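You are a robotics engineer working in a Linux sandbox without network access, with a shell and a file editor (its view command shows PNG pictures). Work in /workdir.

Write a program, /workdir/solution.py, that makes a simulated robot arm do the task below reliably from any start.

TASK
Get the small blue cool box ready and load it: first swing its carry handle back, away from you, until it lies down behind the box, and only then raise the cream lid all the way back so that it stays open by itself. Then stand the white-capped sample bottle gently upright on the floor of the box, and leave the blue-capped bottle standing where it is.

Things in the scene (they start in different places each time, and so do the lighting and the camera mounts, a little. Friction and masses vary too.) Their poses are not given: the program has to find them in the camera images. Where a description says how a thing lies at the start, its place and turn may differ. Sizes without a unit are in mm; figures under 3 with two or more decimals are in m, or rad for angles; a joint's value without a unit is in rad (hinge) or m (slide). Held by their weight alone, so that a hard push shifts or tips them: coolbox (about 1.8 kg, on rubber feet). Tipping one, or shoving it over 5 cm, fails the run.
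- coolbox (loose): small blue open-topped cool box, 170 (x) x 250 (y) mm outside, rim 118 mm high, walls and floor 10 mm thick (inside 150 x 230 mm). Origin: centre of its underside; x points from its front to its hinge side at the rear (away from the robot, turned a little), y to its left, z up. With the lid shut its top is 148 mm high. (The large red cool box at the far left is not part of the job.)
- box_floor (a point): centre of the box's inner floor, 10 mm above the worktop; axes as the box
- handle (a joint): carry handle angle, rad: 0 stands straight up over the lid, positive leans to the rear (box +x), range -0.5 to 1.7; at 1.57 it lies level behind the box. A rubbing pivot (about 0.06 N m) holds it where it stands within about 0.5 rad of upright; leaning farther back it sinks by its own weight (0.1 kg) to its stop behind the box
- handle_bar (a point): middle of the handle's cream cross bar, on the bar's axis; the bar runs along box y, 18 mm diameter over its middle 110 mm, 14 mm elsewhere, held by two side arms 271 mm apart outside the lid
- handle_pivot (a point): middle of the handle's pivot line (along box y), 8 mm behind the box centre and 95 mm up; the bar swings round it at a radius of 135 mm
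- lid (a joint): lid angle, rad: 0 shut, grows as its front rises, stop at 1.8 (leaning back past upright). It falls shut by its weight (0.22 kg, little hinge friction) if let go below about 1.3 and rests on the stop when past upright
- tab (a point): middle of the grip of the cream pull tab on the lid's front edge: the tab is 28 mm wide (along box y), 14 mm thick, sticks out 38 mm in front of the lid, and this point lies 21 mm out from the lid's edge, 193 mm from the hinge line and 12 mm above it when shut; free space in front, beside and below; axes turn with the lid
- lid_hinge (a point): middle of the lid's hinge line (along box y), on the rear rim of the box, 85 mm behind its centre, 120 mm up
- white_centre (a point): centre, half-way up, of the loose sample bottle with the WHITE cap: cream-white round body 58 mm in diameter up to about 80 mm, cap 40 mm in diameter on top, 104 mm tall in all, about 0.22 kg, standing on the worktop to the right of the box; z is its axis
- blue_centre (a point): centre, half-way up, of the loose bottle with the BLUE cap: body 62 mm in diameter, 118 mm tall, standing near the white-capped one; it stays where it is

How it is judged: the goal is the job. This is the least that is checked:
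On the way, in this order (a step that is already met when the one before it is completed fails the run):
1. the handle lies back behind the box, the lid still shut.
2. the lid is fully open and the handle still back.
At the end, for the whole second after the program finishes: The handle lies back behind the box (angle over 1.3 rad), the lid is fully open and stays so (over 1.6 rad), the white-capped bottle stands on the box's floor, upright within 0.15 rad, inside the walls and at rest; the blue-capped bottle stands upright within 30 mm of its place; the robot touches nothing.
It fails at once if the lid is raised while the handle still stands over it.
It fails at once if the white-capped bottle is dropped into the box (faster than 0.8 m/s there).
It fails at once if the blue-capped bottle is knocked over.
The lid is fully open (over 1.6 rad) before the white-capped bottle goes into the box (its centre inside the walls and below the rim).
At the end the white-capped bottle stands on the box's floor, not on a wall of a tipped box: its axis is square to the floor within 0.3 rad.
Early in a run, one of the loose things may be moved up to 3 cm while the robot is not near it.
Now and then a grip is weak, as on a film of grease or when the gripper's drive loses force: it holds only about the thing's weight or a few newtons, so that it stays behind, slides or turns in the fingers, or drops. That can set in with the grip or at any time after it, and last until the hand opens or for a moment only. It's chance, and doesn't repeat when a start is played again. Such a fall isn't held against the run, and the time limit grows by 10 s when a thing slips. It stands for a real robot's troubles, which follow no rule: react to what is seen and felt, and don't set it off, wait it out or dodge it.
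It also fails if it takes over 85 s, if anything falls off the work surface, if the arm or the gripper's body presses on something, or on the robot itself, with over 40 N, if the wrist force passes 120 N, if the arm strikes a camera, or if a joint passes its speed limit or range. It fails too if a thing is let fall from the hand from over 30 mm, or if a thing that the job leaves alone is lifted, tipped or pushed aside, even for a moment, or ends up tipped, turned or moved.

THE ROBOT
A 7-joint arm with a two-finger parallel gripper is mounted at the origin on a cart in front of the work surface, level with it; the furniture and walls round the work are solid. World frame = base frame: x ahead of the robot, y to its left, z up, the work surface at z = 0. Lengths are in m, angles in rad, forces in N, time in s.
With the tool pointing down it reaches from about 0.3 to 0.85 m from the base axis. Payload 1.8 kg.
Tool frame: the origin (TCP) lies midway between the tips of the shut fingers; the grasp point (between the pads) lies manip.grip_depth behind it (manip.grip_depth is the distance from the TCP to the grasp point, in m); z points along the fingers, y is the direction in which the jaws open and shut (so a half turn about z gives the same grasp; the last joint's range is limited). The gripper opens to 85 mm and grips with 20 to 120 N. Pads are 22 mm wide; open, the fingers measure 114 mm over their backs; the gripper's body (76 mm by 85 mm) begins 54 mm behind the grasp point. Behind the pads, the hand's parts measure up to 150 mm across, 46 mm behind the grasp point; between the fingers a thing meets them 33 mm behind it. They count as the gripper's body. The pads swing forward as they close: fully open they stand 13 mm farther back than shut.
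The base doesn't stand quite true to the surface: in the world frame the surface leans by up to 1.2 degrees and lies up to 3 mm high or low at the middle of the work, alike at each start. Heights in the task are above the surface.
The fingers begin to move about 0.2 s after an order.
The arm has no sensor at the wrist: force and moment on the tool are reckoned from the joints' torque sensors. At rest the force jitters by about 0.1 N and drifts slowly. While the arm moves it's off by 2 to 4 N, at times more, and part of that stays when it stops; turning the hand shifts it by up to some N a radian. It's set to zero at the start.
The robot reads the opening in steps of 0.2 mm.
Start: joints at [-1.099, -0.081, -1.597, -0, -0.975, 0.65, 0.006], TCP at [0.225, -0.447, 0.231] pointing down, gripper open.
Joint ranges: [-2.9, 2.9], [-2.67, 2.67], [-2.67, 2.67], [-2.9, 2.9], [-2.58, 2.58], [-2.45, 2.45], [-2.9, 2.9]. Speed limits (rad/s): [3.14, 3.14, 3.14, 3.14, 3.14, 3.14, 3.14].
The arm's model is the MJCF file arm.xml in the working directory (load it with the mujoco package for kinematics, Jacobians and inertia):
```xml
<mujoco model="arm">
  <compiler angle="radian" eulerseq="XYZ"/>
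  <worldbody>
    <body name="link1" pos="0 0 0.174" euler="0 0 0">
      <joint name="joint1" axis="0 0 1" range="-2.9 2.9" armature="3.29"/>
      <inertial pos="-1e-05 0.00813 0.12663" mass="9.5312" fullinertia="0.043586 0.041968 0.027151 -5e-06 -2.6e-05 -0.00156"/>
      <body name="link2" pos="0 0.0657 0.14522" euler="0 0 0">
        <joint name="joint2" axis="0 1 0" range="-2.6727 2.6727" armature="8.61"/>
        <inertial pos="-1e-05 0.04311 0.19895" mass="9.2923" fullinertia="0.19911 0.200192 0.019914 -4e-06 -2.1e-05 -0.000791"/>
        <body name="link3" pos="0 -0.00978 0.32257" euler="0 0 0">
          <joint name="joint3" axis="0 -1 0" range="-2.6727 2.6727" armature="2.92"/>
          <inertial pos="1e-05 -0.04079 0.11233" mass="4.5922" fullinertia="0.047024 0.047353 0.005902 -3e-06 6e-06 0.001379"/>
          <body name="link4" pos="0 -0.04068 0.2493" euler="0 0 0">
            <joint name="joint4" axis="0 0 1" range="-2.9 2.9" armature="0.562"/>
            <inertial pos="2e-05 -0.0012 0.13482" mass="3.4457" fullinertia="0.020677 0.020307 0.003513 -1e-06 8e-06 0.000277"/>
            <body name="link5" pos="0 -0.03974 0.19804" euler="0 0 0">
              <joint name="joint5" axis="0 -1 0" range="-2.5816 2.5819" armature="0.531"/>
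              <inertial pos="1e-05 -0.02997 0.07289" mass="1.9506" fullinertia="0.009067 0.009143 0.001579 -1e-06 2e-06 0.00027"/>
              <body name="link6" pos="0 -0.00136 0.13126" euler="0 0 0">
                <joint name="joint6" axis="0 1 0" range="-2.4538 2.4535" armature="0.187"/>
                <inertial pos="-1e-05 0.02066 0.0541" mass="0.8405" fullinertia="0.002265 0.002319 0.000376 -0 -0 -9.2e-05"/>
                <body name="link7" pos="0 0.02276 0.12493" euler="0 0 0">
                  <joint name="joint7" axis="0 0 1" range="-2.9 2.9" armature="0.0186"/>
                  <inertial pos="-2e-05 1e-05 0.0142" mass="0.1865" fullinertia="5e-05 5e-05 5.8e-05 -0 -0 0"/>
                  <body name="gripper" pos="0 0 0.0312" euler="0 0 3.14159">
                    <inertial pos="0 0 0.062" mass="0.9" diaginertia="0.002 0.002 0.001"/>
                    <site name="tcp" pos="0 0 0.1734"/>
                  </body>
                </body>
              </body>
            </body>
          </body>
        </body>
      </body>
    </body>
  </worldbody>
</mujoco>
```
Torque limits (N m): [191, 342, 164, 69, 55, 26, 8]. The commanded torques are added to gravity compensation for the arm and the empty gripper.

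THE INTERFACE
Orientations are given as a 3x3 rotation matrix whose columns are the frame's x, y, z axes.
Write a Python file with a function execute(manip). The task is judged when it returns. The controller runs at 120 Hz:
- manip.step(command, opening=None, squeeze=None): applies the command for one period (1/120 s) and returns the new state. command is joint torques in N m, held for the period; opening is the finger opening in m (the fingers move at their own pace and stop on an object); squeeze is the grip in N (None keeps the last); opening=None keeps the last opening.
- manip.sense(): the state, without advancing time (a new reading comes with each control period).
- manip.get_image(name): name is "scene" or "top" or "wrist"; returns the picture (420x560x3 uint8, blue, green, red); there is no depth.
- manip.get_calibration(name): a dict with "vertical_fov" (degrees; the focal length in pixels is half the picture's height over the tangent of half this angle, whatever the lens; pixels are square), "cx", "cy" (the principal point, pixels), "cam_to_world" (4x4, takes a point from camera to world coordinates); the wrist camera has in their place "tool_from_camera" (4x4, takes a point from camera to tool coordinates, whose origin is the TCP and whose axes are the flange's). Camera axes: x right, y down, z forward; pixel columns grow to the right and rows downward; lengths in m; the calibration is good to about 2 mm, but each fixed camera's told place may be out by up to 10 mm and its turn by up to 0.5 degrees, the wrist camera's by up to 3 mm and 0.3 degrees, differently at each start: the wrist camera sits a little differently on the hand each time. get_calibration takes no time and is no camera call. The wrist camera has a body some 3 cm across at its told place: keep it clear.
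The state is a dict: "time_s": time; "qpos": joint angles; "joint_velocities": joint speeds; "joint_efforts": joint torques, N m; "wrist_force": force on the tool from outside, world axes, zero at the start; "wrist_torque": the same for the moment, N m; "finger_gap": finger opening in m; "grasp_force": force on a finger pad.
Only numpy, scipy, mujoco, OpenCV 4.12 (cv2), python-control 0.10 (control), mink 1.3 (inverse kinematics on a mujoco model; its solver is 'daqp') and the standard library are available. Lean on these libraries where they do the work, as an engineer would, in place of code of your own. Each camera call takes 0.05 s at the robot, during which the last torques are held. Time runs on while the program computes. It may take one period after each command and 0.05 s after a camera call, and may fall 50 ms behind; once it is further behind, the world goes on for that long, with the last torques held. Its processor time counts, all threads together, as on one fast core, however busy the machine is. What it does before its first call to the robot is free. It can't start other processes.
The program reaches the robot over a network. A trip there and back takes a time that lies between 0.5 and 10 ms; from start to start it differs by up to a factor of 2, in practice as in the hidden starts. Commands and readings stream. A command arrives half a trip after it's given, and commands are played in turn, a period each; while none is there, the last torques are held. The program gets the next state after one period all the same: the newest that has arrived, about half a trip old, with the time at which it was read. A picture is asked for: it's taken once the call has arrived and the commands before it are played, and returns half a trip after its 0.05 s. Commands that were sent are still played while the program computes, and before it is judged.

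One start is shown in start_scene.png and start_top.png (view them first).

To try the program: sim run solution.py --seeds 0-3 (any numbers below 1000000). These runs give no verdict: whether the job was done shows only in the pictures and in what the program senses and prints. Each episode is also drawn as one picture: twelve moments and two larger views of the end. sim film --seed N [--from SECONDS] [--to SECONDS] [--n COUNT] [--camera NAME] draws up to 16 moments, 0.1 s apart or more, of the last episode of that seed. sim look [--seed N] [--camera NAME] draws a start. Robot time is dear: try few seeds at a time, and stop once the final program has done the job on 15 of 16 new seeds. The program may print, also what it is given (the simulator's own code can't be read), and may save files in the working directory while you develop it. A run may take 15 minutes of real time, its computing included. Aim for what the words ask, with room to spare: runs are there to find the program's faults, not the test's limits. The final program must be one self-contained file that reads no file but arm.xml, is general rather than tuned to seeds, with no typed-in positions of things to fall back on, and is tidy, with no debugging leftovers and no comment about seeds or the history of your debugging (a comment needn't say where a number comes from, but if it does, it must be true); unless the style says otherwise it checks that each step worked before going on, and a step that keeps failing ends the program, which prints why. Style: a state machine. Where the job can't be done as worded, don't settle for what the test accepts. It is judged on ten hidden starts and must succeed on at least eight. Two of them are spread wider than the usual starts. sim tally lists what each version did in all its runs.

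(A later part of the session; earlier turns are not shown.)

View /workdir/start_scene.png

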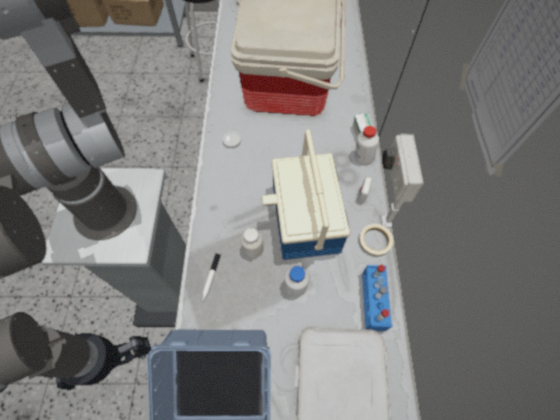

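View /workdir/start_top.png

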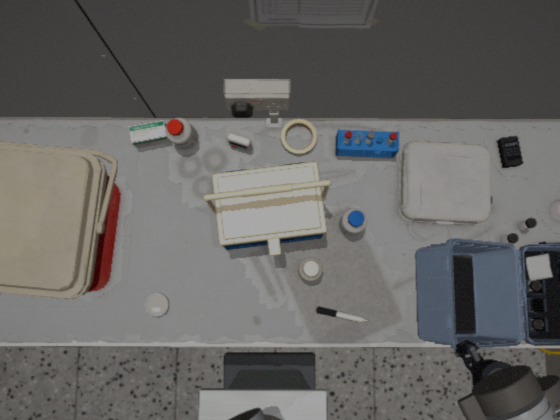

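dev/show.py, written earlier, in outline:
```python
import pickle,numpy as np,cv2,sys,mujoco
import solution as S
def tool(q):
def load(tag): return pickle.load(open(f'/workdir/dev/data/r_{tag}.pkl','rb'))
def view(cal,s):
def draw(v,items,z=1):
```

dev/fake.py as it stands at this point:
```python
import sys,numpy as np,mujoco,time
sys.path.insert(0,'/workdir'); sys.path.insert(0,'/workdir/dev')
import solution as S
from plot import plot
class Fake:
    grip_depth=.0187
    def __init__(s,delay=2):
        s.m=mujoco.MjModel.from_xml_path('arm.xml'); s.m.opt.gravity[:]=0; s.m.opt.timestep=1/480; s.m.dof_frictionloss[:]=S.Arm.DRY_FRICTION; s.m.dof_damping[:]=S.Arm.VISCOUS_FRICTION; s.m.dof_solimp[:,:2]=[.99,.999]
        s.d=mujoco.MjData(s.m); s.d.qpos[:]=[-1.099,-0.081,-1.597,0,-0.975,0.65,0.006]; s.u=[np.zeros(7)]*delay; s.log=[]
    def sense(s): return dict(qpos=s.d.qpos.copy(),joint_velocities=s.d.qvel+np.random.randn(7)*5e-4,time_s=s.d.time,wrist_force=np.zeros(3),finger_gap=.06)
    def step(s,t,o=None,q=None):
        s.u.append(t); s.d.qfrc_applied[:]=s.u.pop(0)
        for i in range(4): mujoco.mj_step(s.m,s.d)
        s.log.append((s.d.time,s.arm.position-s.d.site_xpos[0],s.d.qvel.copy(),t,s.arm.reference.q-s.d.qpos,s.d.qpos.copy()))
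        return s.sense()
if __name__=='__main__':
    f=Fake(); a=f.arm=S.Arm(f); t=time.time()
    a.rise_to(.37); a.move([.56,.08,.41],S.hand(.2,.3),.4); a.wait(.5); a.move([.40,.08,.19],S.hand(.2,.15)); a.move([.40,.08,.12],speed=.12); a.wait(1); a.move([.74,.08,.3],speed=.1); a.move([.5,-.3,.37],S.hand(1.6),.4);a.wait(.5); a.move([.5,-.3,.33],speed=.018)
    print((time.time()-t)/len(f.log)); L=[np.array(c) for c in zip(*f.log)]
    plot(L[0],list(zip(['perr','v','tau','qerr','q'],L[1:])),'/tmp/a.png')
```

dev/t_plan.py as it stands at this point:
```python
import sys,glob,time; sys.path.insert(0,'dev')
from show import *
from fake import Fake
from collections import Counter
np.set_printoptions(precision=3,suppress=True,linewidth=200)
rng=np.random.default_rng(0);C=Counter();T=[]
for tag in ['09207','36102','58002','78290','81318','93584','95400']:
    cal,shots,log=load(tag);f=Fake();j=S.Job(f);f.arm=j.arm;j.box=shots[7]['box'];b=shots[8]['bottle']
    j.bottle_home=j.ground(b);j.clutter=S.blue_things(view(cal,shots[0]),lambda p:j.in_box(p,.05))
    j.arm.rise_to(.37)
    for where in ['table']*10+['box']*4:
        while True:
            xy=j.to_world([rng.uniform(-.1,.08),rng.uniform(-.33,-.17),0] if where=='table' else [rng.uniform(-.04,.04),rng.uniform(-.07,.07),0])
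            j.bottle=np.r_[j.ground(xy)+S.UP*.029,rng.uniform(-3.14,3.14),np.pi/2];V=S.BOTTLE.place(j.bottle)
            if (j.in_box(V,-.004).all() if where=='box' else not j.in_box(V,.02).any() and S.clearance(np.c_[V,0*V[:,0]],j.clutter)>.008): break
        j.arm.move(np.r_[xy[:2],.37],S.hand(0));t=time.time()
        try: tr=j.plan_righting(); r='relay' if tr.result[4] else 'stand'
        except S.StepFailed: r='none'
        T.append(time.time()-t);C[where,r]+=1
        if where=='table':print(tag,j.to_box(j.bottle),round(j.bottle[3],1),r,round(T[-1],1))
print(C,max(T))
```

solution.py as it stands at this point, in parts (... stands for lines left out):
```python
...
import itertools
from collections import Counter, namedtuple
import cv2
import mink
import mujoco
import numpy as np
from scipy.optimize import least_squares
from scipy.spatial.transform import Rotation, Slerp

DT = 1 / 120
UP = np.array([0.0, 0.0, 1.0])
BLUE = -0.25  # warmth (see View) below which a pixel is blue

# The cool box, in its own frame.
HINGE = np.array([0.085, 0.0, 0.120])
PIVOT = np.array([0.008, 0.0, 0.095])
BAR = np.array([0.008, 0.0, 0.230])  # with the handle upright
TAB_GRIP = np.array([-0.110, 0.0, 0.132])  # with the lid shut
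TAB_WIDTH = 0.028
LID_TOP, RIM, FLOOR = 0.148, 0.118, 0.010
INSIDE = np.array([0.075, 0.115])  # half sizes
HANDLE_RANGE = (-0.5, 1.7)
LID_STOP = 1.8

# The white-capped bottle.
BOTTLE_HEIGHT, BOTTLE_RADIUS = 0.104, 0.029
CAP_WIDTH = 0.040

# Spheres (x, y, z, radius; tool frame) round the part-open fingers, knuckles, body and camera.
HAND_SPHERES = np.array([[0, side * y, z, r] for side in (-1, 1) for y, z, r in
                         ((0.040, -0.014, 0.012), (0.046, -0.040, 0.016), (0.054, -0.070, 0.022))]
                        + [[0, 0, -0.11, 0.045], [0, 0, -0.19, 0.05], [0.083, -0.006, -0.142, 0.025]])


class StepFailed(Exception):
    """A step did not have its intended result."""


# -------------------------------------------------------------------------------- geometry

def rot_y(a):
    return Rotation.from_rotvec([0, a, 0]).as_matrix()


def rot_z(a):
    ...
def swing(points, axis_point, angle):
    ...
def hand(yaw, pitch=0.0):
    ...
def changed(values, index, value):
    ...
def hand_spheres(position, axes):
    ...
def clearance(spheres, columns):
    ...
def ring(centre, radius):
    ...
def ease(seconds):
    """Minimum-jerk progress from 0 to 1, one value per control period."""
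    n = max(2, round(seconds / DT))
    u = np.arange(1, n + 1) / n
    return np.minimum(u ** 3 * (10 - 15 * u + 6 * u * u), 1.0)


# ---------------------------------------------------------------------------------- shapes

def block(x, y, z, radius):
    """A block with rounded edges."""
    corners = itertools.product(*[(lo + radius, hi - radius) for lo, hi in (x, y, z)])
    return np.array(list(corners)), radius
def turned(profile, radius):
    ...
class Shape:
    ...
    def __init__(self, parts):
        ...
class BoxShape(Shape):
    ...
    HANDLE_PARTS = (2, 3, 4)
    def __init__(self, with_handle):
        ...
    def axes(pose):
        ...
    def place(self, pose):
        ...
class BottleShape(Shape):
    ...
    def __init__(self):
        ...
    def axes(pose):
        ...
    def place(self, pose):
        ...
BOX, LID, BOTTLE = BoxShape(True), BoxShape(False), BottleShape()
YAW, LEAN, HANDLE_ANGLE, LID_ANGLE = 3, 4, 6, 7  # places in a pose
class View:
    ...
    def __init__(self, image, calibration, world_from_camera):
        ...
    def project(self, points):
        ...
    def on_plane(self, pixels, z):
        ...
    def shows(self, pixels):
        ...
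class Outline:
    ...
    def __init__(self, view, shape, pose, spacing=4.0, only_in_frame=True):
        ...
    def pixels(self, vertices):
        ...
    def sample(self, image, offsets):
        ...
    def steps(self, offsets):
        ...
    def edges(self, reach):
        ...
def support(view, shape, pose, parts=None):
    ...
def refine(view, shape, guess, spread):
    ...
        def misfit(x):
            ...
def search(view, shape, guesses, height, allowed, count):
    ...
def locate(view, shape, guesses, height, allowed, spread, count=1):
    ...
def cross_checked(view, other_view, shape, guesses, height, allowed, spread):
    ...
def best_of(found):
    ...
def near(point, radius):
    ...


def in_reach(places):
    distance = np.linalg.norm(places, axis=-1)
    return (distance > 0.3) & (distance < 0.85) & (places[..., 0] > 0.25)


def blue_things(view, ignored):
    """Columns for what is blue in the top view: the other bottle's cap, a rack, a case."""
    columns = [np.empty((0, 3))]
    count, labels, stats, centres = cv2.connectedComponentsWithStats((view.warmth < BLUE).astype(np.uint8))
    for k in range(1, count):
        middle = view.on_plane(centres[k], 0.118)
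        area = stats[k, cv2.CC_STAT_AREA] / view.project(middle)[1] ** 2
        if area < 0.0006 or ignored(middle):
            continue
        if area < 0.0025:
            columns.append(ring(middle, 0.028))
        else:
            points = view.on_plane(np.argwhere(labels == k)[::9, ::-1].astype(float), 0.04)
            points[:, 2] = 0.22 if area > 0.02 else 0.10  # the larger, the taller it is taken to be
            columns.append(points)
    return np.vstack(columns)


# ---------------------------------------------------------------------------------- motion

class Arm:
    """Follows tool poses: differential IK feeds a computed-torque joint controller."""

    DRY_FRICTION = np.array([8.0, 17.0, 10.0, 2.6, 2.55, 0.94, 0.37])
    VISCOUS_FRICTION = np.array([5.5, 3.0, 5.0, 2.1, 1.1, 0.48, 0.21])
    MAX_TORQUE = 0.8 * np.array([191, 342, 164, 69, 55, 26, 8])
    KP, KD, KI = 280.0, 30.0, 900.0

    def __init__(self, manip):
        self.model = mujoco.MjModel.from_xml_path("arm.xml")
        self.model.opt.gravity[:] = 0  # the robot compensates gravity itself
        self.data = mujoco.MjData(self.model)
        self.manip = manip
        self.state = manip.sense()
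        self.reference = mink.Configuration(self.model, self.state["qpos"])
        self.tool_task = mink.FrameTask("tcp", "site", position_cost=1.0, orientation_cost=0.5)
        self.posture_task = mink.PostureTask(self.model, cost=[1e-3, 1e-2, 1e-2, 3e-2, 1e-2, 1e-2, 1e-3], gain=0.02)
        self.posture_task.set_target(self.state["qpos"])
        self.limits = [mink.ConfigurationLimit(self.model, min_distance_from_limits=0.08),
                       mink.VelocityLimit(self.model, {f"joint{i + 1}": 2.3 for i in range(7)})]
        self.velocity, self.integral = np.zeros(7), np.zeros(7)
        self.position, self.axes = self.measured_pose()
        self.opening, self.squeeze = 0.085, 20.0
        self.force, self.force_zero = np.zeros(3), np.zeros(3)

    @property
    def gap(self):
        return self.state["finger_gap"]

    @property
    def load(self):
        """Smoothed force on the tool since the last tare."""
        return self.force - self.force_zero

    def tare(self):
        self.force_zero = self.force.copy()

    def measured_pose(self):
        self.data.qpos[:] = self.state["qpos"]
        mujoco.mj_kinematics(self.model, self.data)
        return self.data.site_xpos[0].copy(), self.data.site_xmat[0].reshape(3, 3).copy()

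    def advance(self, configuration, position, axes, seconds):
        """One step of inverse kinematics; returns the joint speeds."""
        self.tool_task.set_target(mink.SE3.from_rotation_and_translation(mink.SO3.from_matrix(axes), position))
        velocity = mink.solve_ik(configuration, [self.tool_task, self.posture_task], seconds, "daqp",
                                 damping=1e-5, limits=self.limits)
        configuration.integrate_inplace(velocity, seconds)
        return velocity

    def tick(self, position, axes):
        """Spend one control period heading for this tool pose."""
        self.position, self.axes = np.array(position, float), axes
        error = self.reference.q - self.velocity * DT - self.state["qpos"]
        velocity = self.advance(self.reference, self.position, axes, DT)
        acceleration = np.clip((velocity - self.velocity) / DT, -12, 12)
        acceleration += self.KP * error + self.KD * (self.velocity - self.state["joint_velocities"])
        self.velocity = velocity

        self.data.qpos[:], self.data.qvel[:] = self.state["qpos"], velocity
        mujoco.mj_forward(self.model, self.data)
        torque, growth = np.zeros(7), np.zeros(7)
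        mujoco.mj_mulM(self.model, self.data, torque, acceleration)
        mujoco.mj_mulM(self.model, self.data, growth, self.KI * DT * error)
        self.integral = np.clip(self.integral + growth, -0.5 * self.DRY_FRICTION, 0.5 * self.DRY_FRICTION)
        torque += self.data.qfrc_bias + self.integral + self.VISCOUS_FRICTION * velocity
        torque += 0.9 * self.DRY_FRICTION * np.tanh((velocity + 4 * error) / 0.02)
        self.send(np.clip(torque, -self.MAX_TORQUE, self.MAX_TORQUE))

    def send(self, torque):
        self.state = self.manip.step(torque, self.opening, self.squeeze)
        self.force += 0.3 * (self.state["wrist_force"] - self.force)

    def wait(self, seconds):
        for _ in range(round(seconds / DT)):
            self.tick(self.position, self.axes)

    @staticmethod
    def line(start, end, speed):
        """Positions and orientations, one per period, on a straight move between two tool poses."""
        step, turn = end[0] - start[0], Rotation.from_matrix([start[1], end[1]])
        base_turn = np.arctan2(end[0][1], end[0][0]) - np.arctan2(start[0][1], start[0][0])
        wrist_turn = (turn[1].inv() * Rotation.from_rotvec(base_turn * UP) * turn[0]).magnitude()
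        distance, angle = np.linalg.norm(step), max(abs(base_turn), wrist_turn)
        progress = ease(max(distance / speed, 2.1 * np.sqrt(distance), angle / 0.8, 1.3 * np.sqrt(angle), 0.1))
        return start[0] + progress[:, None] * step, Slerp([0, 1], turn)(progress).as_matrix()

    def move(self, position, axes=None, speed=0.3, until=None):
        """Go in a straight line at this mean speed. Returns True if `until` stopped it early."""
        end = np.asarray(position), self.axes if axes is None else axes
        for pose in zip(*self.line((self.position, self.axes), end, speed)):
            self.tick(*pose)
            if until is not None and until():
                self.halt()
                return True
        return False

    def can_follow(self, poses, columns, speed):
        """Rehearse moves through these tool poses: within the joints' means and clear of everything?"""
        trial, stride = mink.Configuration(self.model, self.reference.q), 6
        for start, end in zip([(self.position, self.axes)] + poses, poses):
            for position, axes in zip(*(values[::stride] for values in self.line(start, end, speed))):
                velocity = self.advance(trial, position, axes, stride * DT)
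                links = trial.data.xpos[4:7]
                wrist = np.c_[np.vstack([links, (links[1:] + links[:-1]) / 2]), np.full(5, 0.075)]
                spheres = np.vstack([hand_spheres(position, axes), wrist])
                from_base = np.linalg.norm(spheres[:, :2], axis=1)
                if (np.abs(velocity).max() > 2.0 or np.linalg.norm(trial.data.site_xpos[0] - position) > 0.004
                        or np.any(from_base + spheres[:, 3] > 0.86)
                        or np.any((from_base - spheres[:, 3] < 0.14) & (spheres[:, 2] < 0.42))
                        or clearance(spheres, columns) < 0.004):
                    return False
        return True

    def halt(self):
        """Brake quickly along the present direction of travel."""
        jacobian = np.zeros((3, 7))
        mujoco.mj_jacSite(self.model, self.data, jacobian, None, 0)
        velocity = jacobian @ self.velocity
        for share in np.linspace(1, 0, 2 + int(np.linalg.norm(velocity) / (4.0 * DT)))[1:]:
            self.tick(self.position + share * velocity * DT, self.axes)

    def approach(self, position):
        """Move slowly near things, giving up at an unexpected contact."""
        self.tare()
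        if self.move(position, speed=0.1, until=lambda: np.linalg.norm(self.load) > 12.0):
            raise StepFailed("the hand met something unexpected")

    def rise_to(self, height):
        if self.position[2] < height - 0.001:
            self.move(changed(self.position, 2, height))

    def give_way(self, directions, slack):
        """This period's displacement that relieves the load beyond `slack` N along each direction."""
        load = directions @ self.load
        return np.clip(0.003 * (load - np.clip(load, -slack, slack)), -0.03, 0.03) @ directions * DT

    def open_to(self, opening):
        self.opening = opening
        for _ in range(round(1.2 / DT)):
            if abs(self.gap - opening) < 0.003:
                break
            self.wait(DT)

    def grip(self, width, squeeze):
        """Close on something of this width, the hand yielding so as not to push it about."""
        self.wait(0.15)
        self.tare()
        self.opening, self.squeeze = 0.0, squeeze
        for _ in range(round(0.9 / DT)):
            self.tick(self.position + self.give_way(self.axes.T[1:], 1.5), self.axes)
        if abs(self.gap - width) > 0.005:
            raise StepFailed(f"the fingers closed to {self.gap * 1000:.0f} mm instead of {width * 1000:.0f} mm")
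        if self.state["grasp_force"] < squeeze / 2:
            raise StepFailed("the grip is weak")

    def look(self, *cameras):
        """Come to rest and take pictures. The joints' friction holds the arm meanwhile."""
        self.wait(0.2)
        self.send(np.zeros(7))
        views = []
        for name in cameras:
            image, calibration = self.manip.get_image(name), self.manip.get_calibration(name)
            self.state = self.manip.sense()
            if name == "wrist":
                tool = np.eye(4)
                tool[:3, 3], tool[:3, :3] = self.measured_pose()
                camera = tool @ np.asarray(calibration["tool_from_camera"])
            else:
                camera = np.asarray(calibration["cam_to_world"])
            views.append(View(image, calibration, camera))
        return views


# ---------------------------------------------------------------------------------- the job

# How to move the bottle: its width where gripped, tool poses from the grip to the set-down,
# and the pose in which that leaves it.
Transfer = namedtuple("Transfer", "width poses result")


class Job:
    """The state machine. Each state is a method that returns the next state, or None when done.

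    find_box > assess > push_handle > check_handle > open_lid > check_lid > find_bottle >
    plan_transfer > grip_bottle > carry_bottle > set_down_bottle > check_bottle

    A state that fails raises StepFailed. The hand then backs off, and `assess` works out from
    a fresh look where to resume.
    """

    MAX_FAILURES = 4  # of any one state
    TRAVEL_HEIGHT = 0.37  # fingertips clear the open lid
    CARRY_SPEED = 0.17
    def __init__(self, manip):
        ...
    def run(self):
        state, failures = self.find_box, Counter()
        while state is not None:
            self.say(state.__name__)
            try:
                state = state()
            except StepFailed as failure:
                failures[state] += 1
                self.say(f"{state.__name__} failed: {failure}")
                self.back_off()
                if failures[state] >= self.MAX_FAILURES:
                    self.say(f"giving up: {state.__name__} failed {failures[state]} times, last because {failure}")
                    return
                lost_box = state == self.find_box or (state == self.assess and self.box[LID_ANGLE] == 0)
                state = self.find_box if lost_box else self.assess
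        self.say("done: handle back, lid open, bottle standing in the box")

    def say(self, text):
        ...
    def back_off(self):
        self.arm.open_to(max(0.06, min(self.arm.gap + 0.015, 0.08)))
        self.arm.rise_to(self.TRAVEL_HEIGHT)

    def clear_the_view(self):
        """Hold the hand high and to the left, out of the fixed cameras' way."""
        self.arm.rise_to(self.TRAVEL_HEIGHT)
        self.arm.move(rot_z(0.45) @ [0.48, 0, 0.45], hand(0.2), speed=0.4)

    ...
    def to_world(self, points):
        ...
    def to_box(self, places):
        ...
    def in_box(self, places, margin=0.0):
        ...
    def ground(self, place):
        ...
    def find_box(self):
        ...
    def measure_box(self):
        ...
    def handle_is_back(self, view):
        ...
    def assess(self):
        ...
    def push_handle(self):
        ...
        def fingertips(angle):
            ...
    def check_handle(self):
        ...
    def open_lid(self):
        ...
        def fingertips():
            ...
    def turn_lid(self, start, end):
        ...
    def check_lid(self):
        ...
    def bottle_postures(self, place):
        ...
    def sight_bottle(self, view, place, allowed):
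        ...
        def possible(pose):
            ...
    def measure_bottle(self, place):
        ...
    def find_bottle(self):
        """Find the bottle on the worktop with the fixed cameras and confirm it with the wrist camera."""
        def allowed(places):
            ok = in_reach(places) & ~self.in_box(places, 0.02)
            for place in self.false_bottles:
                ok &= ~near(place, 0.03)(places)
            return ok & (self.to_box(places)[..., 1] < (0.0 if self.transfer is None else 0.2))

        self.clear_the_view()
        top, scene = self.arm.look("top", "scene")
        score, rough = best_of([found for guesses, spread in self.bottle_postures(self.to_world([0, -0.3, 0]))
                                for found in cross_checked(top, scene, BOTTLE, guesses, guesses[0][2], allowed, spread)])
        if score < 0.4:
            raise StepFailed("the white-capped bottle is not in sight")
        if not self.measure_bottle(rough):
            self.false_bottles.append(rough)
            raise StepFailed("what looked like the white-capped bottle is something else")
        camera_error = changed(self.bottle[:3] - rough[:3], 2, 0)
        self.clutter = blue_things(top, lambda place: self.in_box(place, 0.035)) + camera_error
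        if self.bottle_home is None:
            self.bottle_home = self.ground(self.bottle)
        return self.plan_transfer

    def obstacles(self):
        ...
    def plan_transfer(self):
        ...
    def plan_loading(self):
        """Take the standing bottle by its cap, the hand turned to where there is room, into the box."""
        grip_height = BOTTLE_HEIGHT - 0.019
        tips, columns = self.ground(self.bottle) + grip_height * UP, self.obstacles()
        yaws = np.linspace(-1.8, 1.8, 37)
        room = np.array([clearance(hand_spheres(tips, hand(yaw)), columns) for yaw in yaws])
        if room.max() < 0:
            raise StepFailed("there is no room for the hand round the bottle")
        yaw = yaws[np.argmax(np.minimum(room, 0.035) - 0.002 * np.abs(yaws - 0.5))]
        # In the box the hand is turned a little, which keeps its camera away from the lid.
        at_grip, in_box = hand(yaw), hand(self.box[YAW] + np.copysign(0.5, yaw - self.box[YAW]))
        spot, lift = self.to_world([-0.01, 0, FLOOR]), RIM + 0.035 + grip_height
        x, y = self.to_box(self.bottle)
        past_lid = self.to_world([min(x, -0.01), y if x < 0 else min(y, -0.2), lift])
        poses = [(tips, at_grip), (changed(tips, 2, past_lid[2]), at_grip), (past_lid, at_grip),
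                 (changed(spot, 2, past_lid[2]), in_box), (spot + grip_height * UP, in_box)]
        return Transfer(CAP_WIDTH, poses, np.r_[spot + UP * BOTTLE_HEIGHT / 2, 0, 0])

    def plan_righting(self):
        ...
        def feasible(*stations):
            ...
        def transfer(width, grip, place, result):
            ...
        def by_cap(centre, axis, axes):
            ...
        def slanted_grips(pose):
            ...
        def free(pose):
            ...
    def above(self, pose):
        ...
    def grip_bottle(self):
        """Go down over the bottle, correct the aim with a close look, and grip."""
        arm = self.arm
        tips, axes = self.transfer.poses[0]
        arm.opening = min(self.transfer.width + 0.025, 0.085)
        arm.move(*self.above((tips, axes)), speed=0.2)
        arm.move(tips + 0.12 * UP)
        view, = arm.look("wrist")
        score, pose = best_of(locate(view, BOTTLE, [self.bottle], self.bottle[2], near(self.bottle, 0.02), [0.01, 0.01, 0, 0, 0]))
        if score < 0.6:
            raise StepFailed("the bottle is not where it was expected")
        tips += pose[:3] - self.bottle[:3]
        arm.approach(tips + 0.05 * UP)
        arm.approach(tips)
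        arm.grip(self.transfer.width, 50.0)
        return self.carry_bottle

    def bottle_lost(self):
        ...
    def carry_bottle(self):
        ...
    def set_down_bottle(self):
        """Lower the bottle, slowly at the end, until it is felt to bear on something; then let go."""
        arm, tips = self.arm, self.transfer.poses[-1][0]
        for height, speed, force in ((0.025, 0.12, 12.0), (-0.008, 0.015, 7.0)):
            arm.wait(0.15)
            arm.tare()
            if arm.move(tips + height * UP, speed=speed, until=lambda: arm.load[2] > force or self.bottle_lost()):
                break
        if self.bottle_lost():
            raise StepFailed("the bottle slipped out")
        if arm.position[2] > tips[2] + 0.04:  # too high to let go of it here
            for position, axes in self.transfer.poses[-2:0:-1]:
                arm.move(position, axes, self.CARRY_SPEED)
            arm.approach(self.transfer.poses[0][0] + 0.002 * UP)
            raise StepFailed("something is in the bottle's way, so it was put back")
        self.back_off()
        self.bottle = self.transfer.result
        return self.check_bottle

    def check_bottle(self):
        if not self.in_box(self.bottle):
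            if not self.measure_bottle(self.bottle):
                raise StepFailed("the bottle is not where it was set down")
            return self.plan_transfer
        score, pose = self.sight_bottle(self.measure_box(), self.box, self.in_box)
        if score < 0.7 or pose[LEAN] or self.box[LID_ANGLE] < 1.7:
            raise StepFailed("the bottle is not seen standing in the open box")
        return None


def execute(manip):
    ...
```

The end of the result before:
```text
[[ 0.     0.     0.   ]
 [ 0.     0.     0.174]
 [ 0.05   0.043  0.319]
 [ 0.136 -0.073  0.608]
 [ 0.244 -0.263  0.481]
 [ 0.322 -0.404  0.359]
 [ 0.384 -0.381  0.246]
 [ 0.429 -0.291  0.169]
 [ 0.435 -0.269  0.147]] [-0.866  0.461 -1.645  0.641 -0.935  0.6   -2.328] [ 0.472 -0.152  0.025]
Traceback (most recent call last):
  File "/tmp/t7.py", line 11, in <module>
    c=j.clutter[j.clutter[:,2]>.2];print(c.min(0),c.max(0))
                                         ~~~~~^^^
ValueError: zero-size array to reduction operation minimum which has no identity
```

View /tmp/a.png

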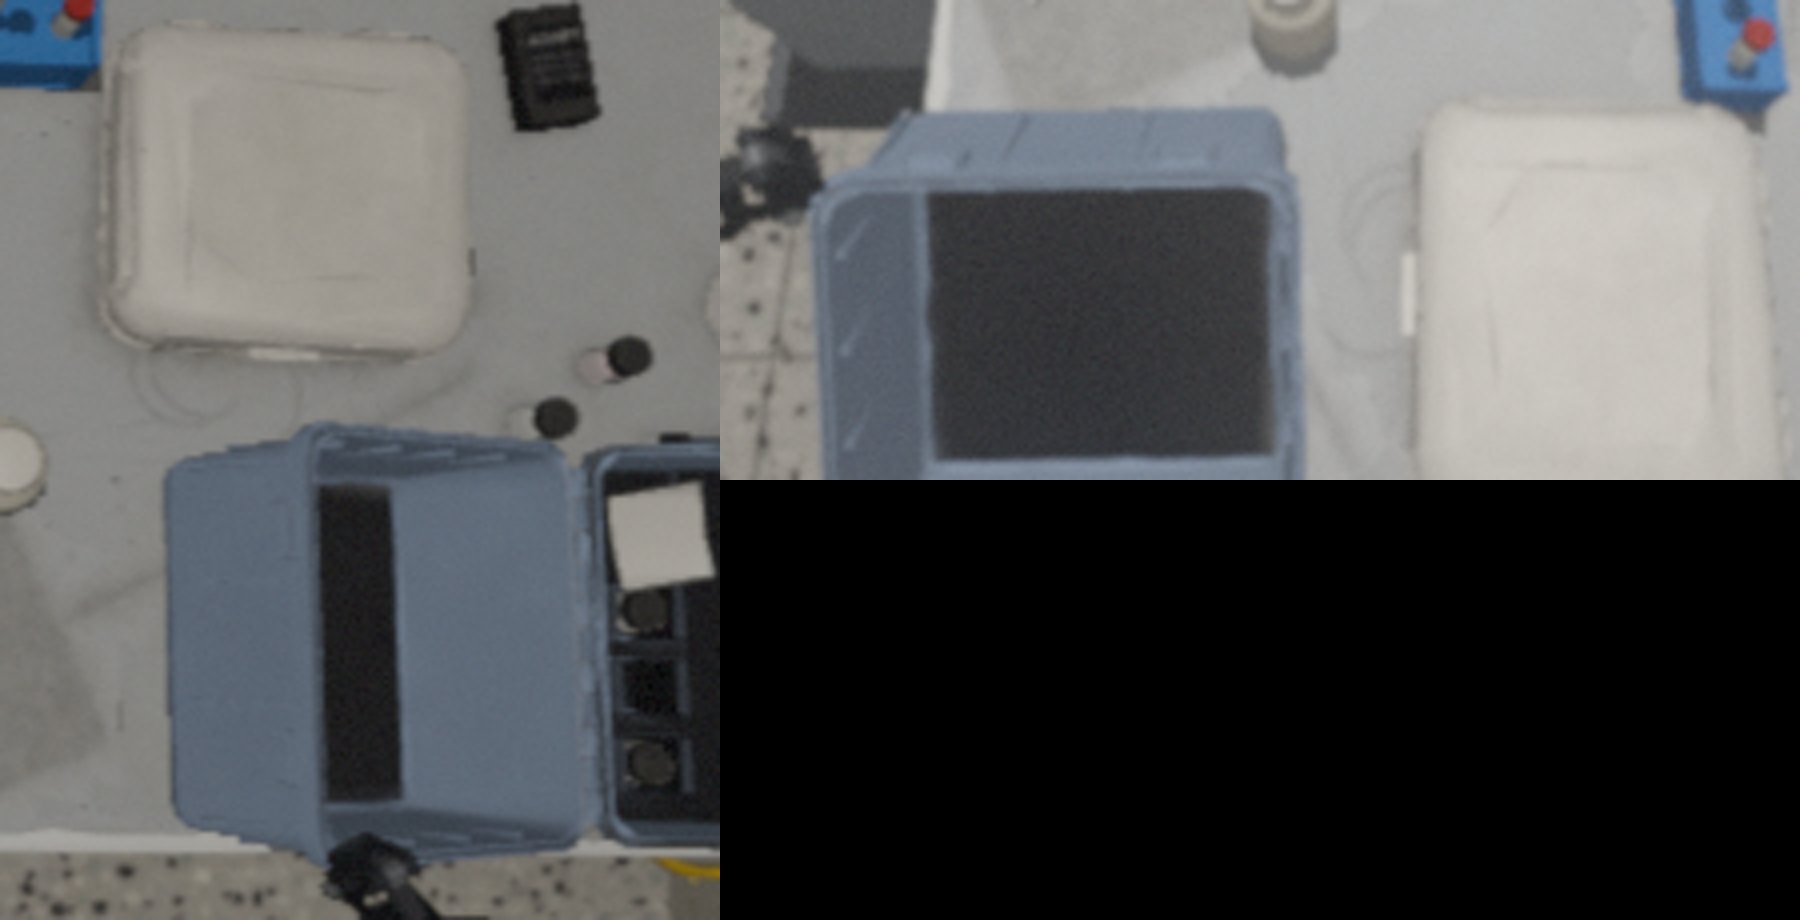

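```bash
cd /workdir; cat > /tmp/t8.py <<'E'
import sys,glob; sys.path.insert(0,'dev')
from show import *
np.set_printoptions(precision=3,suppress=True,linewidth=200)
cal,shots,log=load('58002');top,sc=view(cal,shots[0]),view(cal,shots[1])
def tri(a,b):
    A=0;B=0
    for v,p in((top,a),(sc,b)):
        d=v.on_plane(np.array(p,float),0)-v.origin;d/=np.linalg.norm(d);P=np.eye(3)-np.outer(d,d);A=A+P;B=B+P@v.origin
    return np.linalg.solve(A,B)
print(tri((422,247.5),(269,328)),tri((424,332),(177,329)),tri((457,237),(273,344)),tri((458,344),(155,345)),'white',tri((413,210),(308,327)),tri((415,141),(384,328)))
ims=[];W=[]
for f in sorted(glob.glob('dev/looks/t_*')):
    v=view(cal,dict(name='top',im=cv2.imread(f)));W.append(np.percentile(v.warmth[265:315,438:450],50))
    im=v.im.copy();im[v.warmth<-.11]=(0,0,255);ims.append(cv2.resize(im[90:370,140:560],(270,180)))
print(np.sort(W));sheet(ims,'/tmp/a.png',7)
E
python /tmp/t8.py
```

View /tmp/a.png

```text
[ 0.488 -0.361  0.141] [ 0.29  -0.36   0.155] [ 0.504 -0.411  0.244] [ 0.274 -0.407  0.243] white [ 0.58  -0.353  0.101] [ 0.754 -0.36   0.106]
[-0.242 -0.235 -0.235 -0.234 -0.232 -0.23  -0.229 -0.228 -0.228 -0.227 -0.226 -0.225 -0.224 -0.223 -0.223 -0.222 -0.222 -0.22  -0.22  -0.22  -0.217 -0.216 -0.214 -0.214 -0.214 -0.213 -0.211 -0.211
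 -0.21  -0.209 -0.209 -0.208 -0.208 -0.208 -0.208 -0.207 -0.206 -0.206 -0.202 -0.201 -0.199 -0.188 -0.169 -0.151 -0.133 -0.133 -0.115 -0.085]
```

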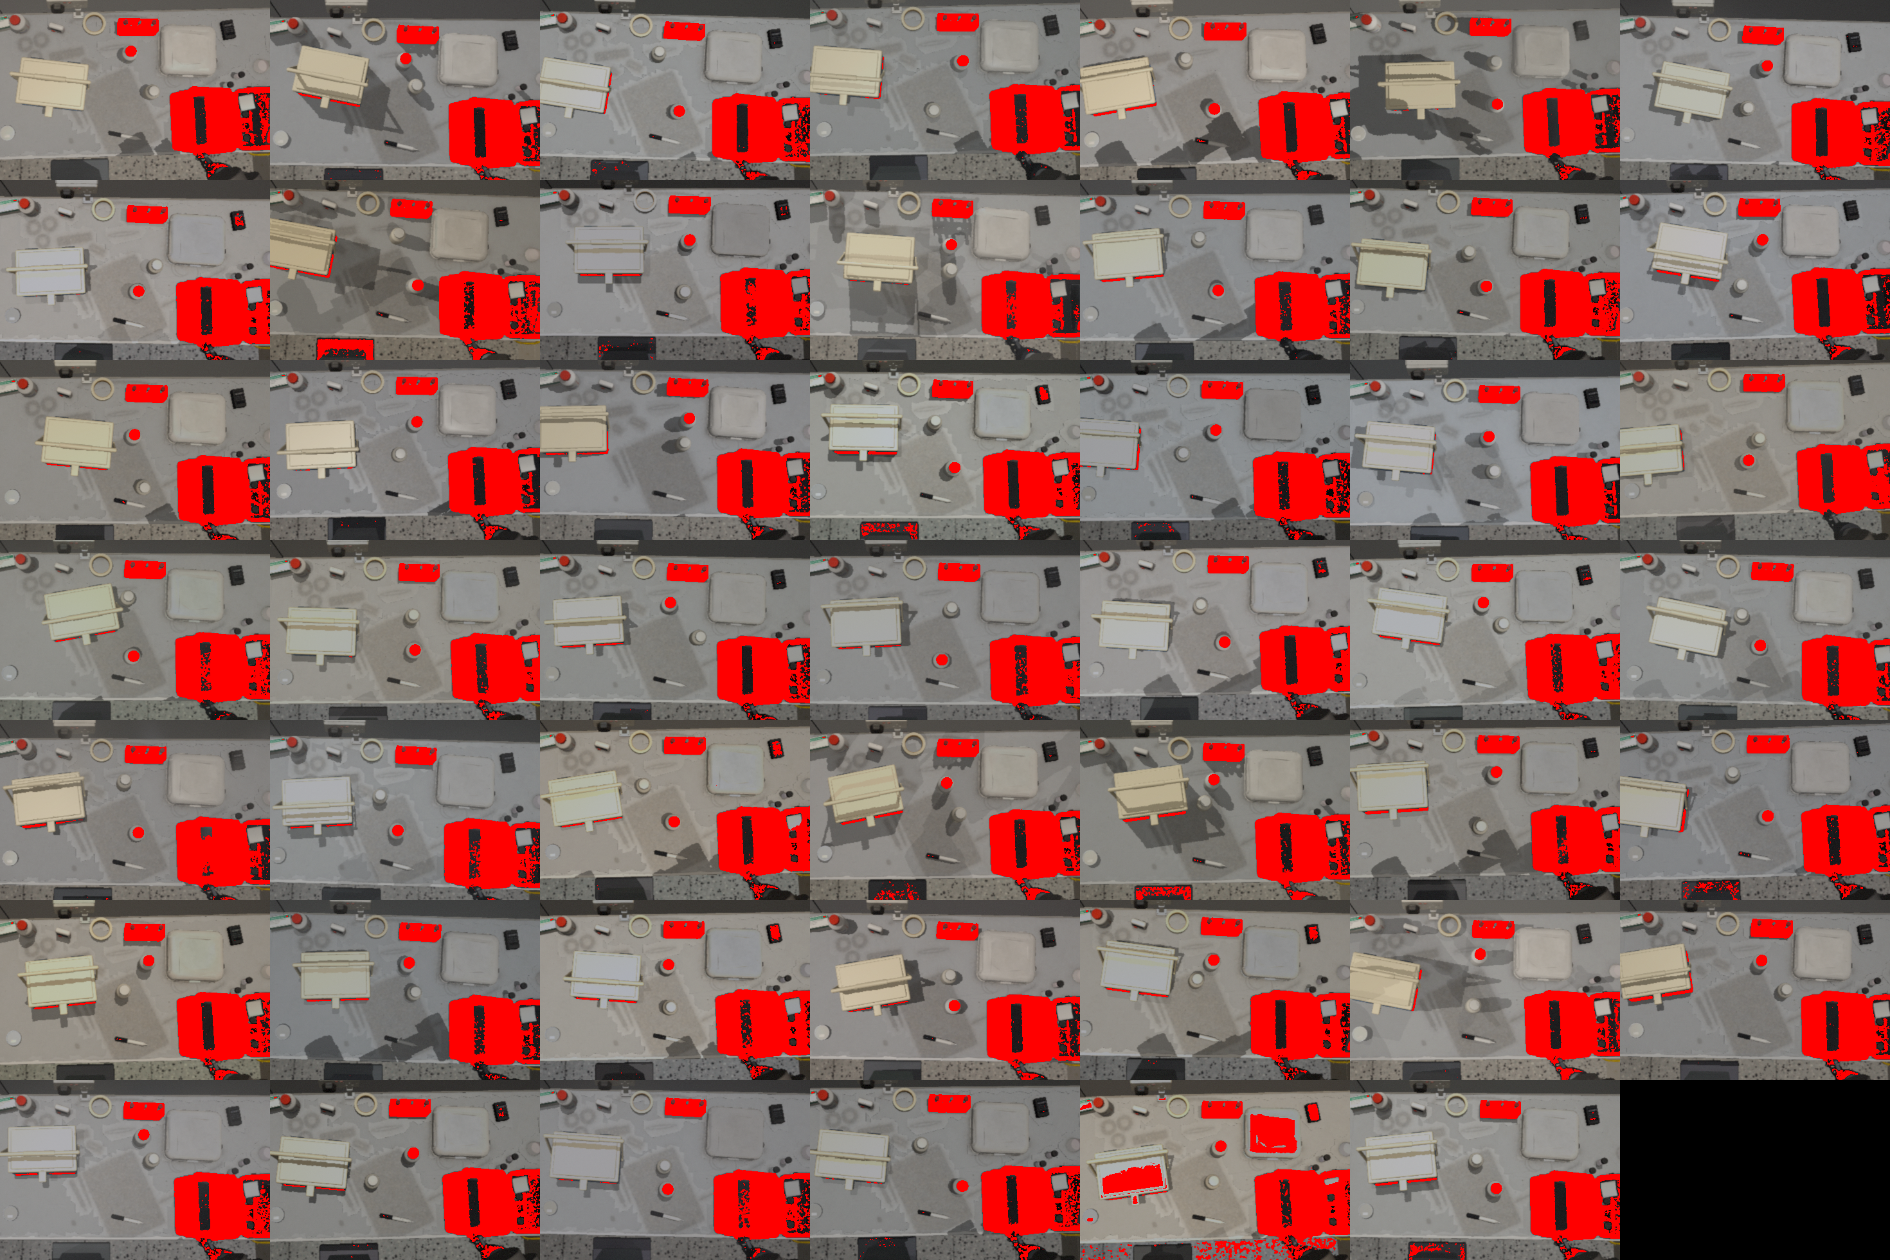

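```bash
cd /workdir; python - <<'E'
s=open('solution.py').read()
def rep(a,b):
    global s
    assert s.count(a)==1,a
    s=s.replace(a,b)
def between(a,b,new):
    global s
    i=s.index(a); j=s.index(b,i) if b else len(s); s=s[:i]+new+s[j:]
rep("BLUE = -0.25  # warmth (see View) below which a pixel is blue\n","BLUISH, BLUE = -0.11, -0.25  # warmth (see View) below which a pixel counts as such\n")
between("def blue_things","# -----------------------------------------",'''def blue_things(view, camera_error, ignored):
    """Columns for the blue things in the top view: the other bottle and any larger clutter."""
    columns = [np.empty((0, 3))]
    count, labels, stats, centres = cv2.connectedComponentsWithStats((view.warmth < BLUISH).astype(np.uint8))
    for k in range(1, count):
        middle = view.on_plane(centres[k], BLUE_BOTTLE_HEIGHT) + camera_error
        area = stats[k, cv2.CC_STAT_AREA] / view.project(middle)[1] ** 2
        if area < 0.0006 or ignored(middle):
            continue
        if area > 0.004:
            height = 0.25 if area > 0.03 else 0.11  # the larger, the taller it is taken to be
            points = view.on_plane(np.argwhere(labels == k)[::9, ::-1].astype(float), height / 2) + camera_error
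            columns.append(points + UP * height / 2)
        elif np.median(view.warmth[labels == k]) < BLUE:  # the size and colour of the blue cap
            columns.append(ring(middle, 0.028))
    return np.vstack(columns)


''')
rep('''# The white-capped bottle.
BOTTLE_HEIGHT, BOTTLE_RADIUS = 0.104, 0.029
CAP_WIDTH = 0.040
''','''# The bottles; the white-capped one unless named otherwise.
BOTTLE_HEIGHT, BOTTLE_RADIUS = 0.104, 0.029
CAP_WIDTH = 0.040
BLUE_BOTTLE_HEIGHT = 0.118
''')
rep("blue_things(top, lambda place: self.in_box(place, 0.035)) + camera_error","blue_things(top, camera_error, lambda place: self.in_box(place, 0.035))")
rep("np.full(5, 0.075)","np.full(5, 0.09)")
rep('''                if (np.abs(velocity).max() > 2.0 or np.linalg.norm(trial.data.site_xpos[0] - position) > 0.004
                        or np.any(from_base + spheres[:, 3] > 0.86)
                        or np.any((from_base - spheres[:, 3] < 0.14) & (spheres[:, 2] < 0.42))
                        or clearance(spheres, columns) < 0.004):
                    return False
''','''                strained = np.abs(velocity).max() > 1.8 or np.linalg.norm(trial.data.site_xpos[0] - position) > 0.004
                too_far = np.any(from_base + spheres[:, 3] > 0.86)
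                at_own_base = np.any((from_base - spheres[:, 3] < 0.13) & (spheres[:, 2] < 0.42))
                if strained or too_far or at_own_base or clearance(spheres, columns) < 0.004:
                    return False
''')
rep('''    def give_way(''','''    def untwist(self):
        """Turn the last joint back from its limit, so that the next turn goes the right way round."""
        twist = self.reference.q[6]
        if abs(twist) > 2.0:
            self.move(self.position, self.axes @ rot_z(np.sign(twist) * 1.5 - twist))

    def give_way(''')
rep('''        self.arm.rise_to(self.TRAVEL_HEIGHT)

    def clear_the_view''','''        self.arm.rise_to(self.TRAVEL_HEIGHT)
        self.arm.untwist()

    def clear_the_view''')
rep('''        if self.state["grasp_force"] < squeeze / 2:
''','''        if self.grip_is_weak():
''')
rep('''    def look(self''','''    def grip_is_weak(self):
        return self.state["grasp_force"] < self.squeeze / 2

    def look(self''')
rep('''        while state is not None:
''','''        while state is not None:
            if self.arm.state["time_s"] > self.TIME_LIMIT:
                self.say(f"giving up: out of time before {state.__name__}")
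                return
''')
rep('''    TRAVEL_HEIGHT = 0.37''','''    TIME_LIMIT = 95.0  # with the allowance for a slip
    TRAVEL_HEIGHT = 0.37''')
rep('''        yaw = yaws[np.argmax(np.minimum(room, 0.035) - 0.002 * np.abs(yaws - 0.5))]
''','''        # Given room enough, the jaws lie nearly along the box's side, where the free strip runs.
        yaw = yaws[np.argmax(np.minimum(room, 0.03) - 0.002 * np.abs(yaws - 1.2))]
''')
rep("[min(x, -0.01), y if x < 0 else min(y, -0.2), lift]","[x, y, lift] if x < 0 else [-0.01, np.copysign(0.21, y), lift]")
rep("arm.move(*self.above((tips, axes)), speed=0.2)","arm.move(*self.above((tips, axes)), speed=self.CARRY_SPEED)")
between("        tips += pose[:3]","    def check_bottle",'''        tips = tips + pose[:3] - self.bottle[:3]
        self.transfer.poses[0] = tips, axes
        try:
            arm.approach(tips + 0.05 * UP)
            arm.approach(tips)
        except StepFailed:  # keep the fingers away from these places on the next try
            sides = arm.position + np.outer([-0.06, 0.06], axes[:, 1])
            self.clutter = np.vstack([self.clutter, sides + 0.03 * UP])
            raise
        arm.grip(self.transfer.width, 50.0)
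        return self.carry_bottle

    def bottle_lost(self):
        return self.arm.gap < self.transfer.width - 0.008

    def carry_bottle(self):
        """Lift the bottle and bring it over its place. If the grip fades during the lift, put it back."""
        arm = self.arm
        grip, lifted, *route, _ = self.transfer.poses
        if arm.move(*lifted, self.CARRY_SPEED, until=lambda: self.bottle_lost() or arm.grip_is_weak()):
            arm.wait(0.1)
            if self.bottle_lost() or arm.gap < self.transfer.width - 0.003:
                raise StepFailed("the bottle slipped out")
            arm.approach(grip[0])
            raise StepFailed("the grip faded, so the bottle was put back")
        for pose in route:
            if arm.move(*pose, self.CARRY_SPEED, until=self.bottle_lost):
                raise StepFailed("the bottle slipped out")
        return self.set_down_bottle

    def set_down_bottle(self):
        """Lower the bottle, slowly at the end, until it is felt to bear on something; then let go."""
        arm = self.arm
        grip, *route, (tips, _) = self.transfer.poses
        for height, speed, force in ((0.025, 0.13, 12.0), (-0.008, 0.018, 7.0)):
            arm.wait(0.15)
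            arm.tare()
            if arm.move(tips + height * UP, speed=speed, until=lambda: arm.load[2] > force or self.bottle_lost()):
                break
        if self.bottle_lost():
            raise StepFailed("the bottle slipped out")
        if arm.position[2] > tips[2] + 0.024:  # higher than sliding in the fingers can explain
            for pose in reversed(route):
                arm.move(*pose, self.CARRY_SPEED)
            arm.approach(grip[0])
            raise StepFailed("something is in the bottle's way, so it was put back")
        self.back_off()
        self.bottle = self.transfer.result
        return self.check_bottle

''')
rep("if self.bottle_lost() or arm.gap < self.transfer.width - 0.003:","if self.bottle_lost():")
rep("            arm.wait(0.1)\n            if self.bottle_lost","            arm.wait(0.1)  # empty fingers close within this time\n            if self.bottle_lost")
open('solution.py','w').write(s)
E
sed -i 's/blue_things(view(cal,shots\[0\]),/blue_things(view(cal,shots[0]),np.zeros(3),/' dev/t_plan.py; python dev/t_plan.py | tail -1
cat > /tmp/t9.py <<'E'
import sys,glob; sys.path.insert(0,'dev')
from show import *
from fake import Fake
cal,_,_=load('58002');ims=[];out=[]
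for f in sorted(glob.glob('dev/looks/t_*')):
    v=view(cal,dict(name='top',im=cv2.imread(f)));j=S.Job(Fake())
    j.box=S.best_of(S.locate(v,S.LID,[np.array([0.55, 0, 0, yaw, 0, 0, 0, 0]) for yaw in np.linspace(-0.3, 0.3, 9)],.135,S.in_reach,[.02,.02,0,.1,0,0,0,0]))[1]
    j.bottle=j.sight_bottle(v,j.to_world([0,-.3,0]),lambda p:S.in_reach(p)&(j.to_box(p)[...,1]<-.13))[1]
    j.clutter=S.blue_things(v,np.zeros(3),lambda p:j.in_box(p,.035));tr=j.plan_loading();O=j.obstacles()
    sp=S.hand_spheres(*tr.poses[0]);path=[]
    for a,b in zip(tr.poses[1:],tr.poses[2:]):
        path+=[S.clearance(S.hand_spheres(p,R),O) for p,R in zip(*(x[::6] for x in S.Arm.line(a,b,.17)))]
    out.append((round(S.clearance(sp,O)*1e3),round(min(path)*1e3)))
    im=v.im.copy()
    for p in O: cv2.circle(im,tuple(v.project(p*[1,1,0]+[0,0,.1])[0].astype(int).tolist()),0,(0,0,255))
    for p in sp: u,sc=v.project(np.r_[p[:2],.1]);cv2.circle(im,tuple(u.astype(int).tolist()),int(sc*p[3]),(0,255,0))
    ims.append(im[120:320,170:470])
print(out);sheet(ims,'/tmp/a.png',7)
E
python /tmp/t9.py
```

View /tmp/a.png

```text
Counter({('table', 'relay'): 43, ('table', 'none'): 23, ('box', 'none'): 22, ('box', 'relay'): 6, ('table', 'stand'): 4}) 4.172574043273926
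[(13, 15), (40, 15), (31, 15), (115, 15), (42, 15), (50, 15), (73, 15), (39, 15), (31, 15), (78, 15), (34, 15), (31, 15), (46, 15), (76, 15), (70, 15), (42, 15), (33, 15), (45, 15), (65, 15), (49, 15), (34, 15), (24, 15), (47, 15), (21, 15), (57, 15), (30, 15), (59, 15), (12, 15), (32, 15), (39, 15), (31, 15), (57, 15), (31, 9), (112, 15), (50, 15), (51, 15), (35, 15), (69, 15), (36, 15), (31, 15), (95, 15), (17, 15), (31, 15), (77, 15), (31, 15), (30, 15), (41, 15), (64, 15)]
```

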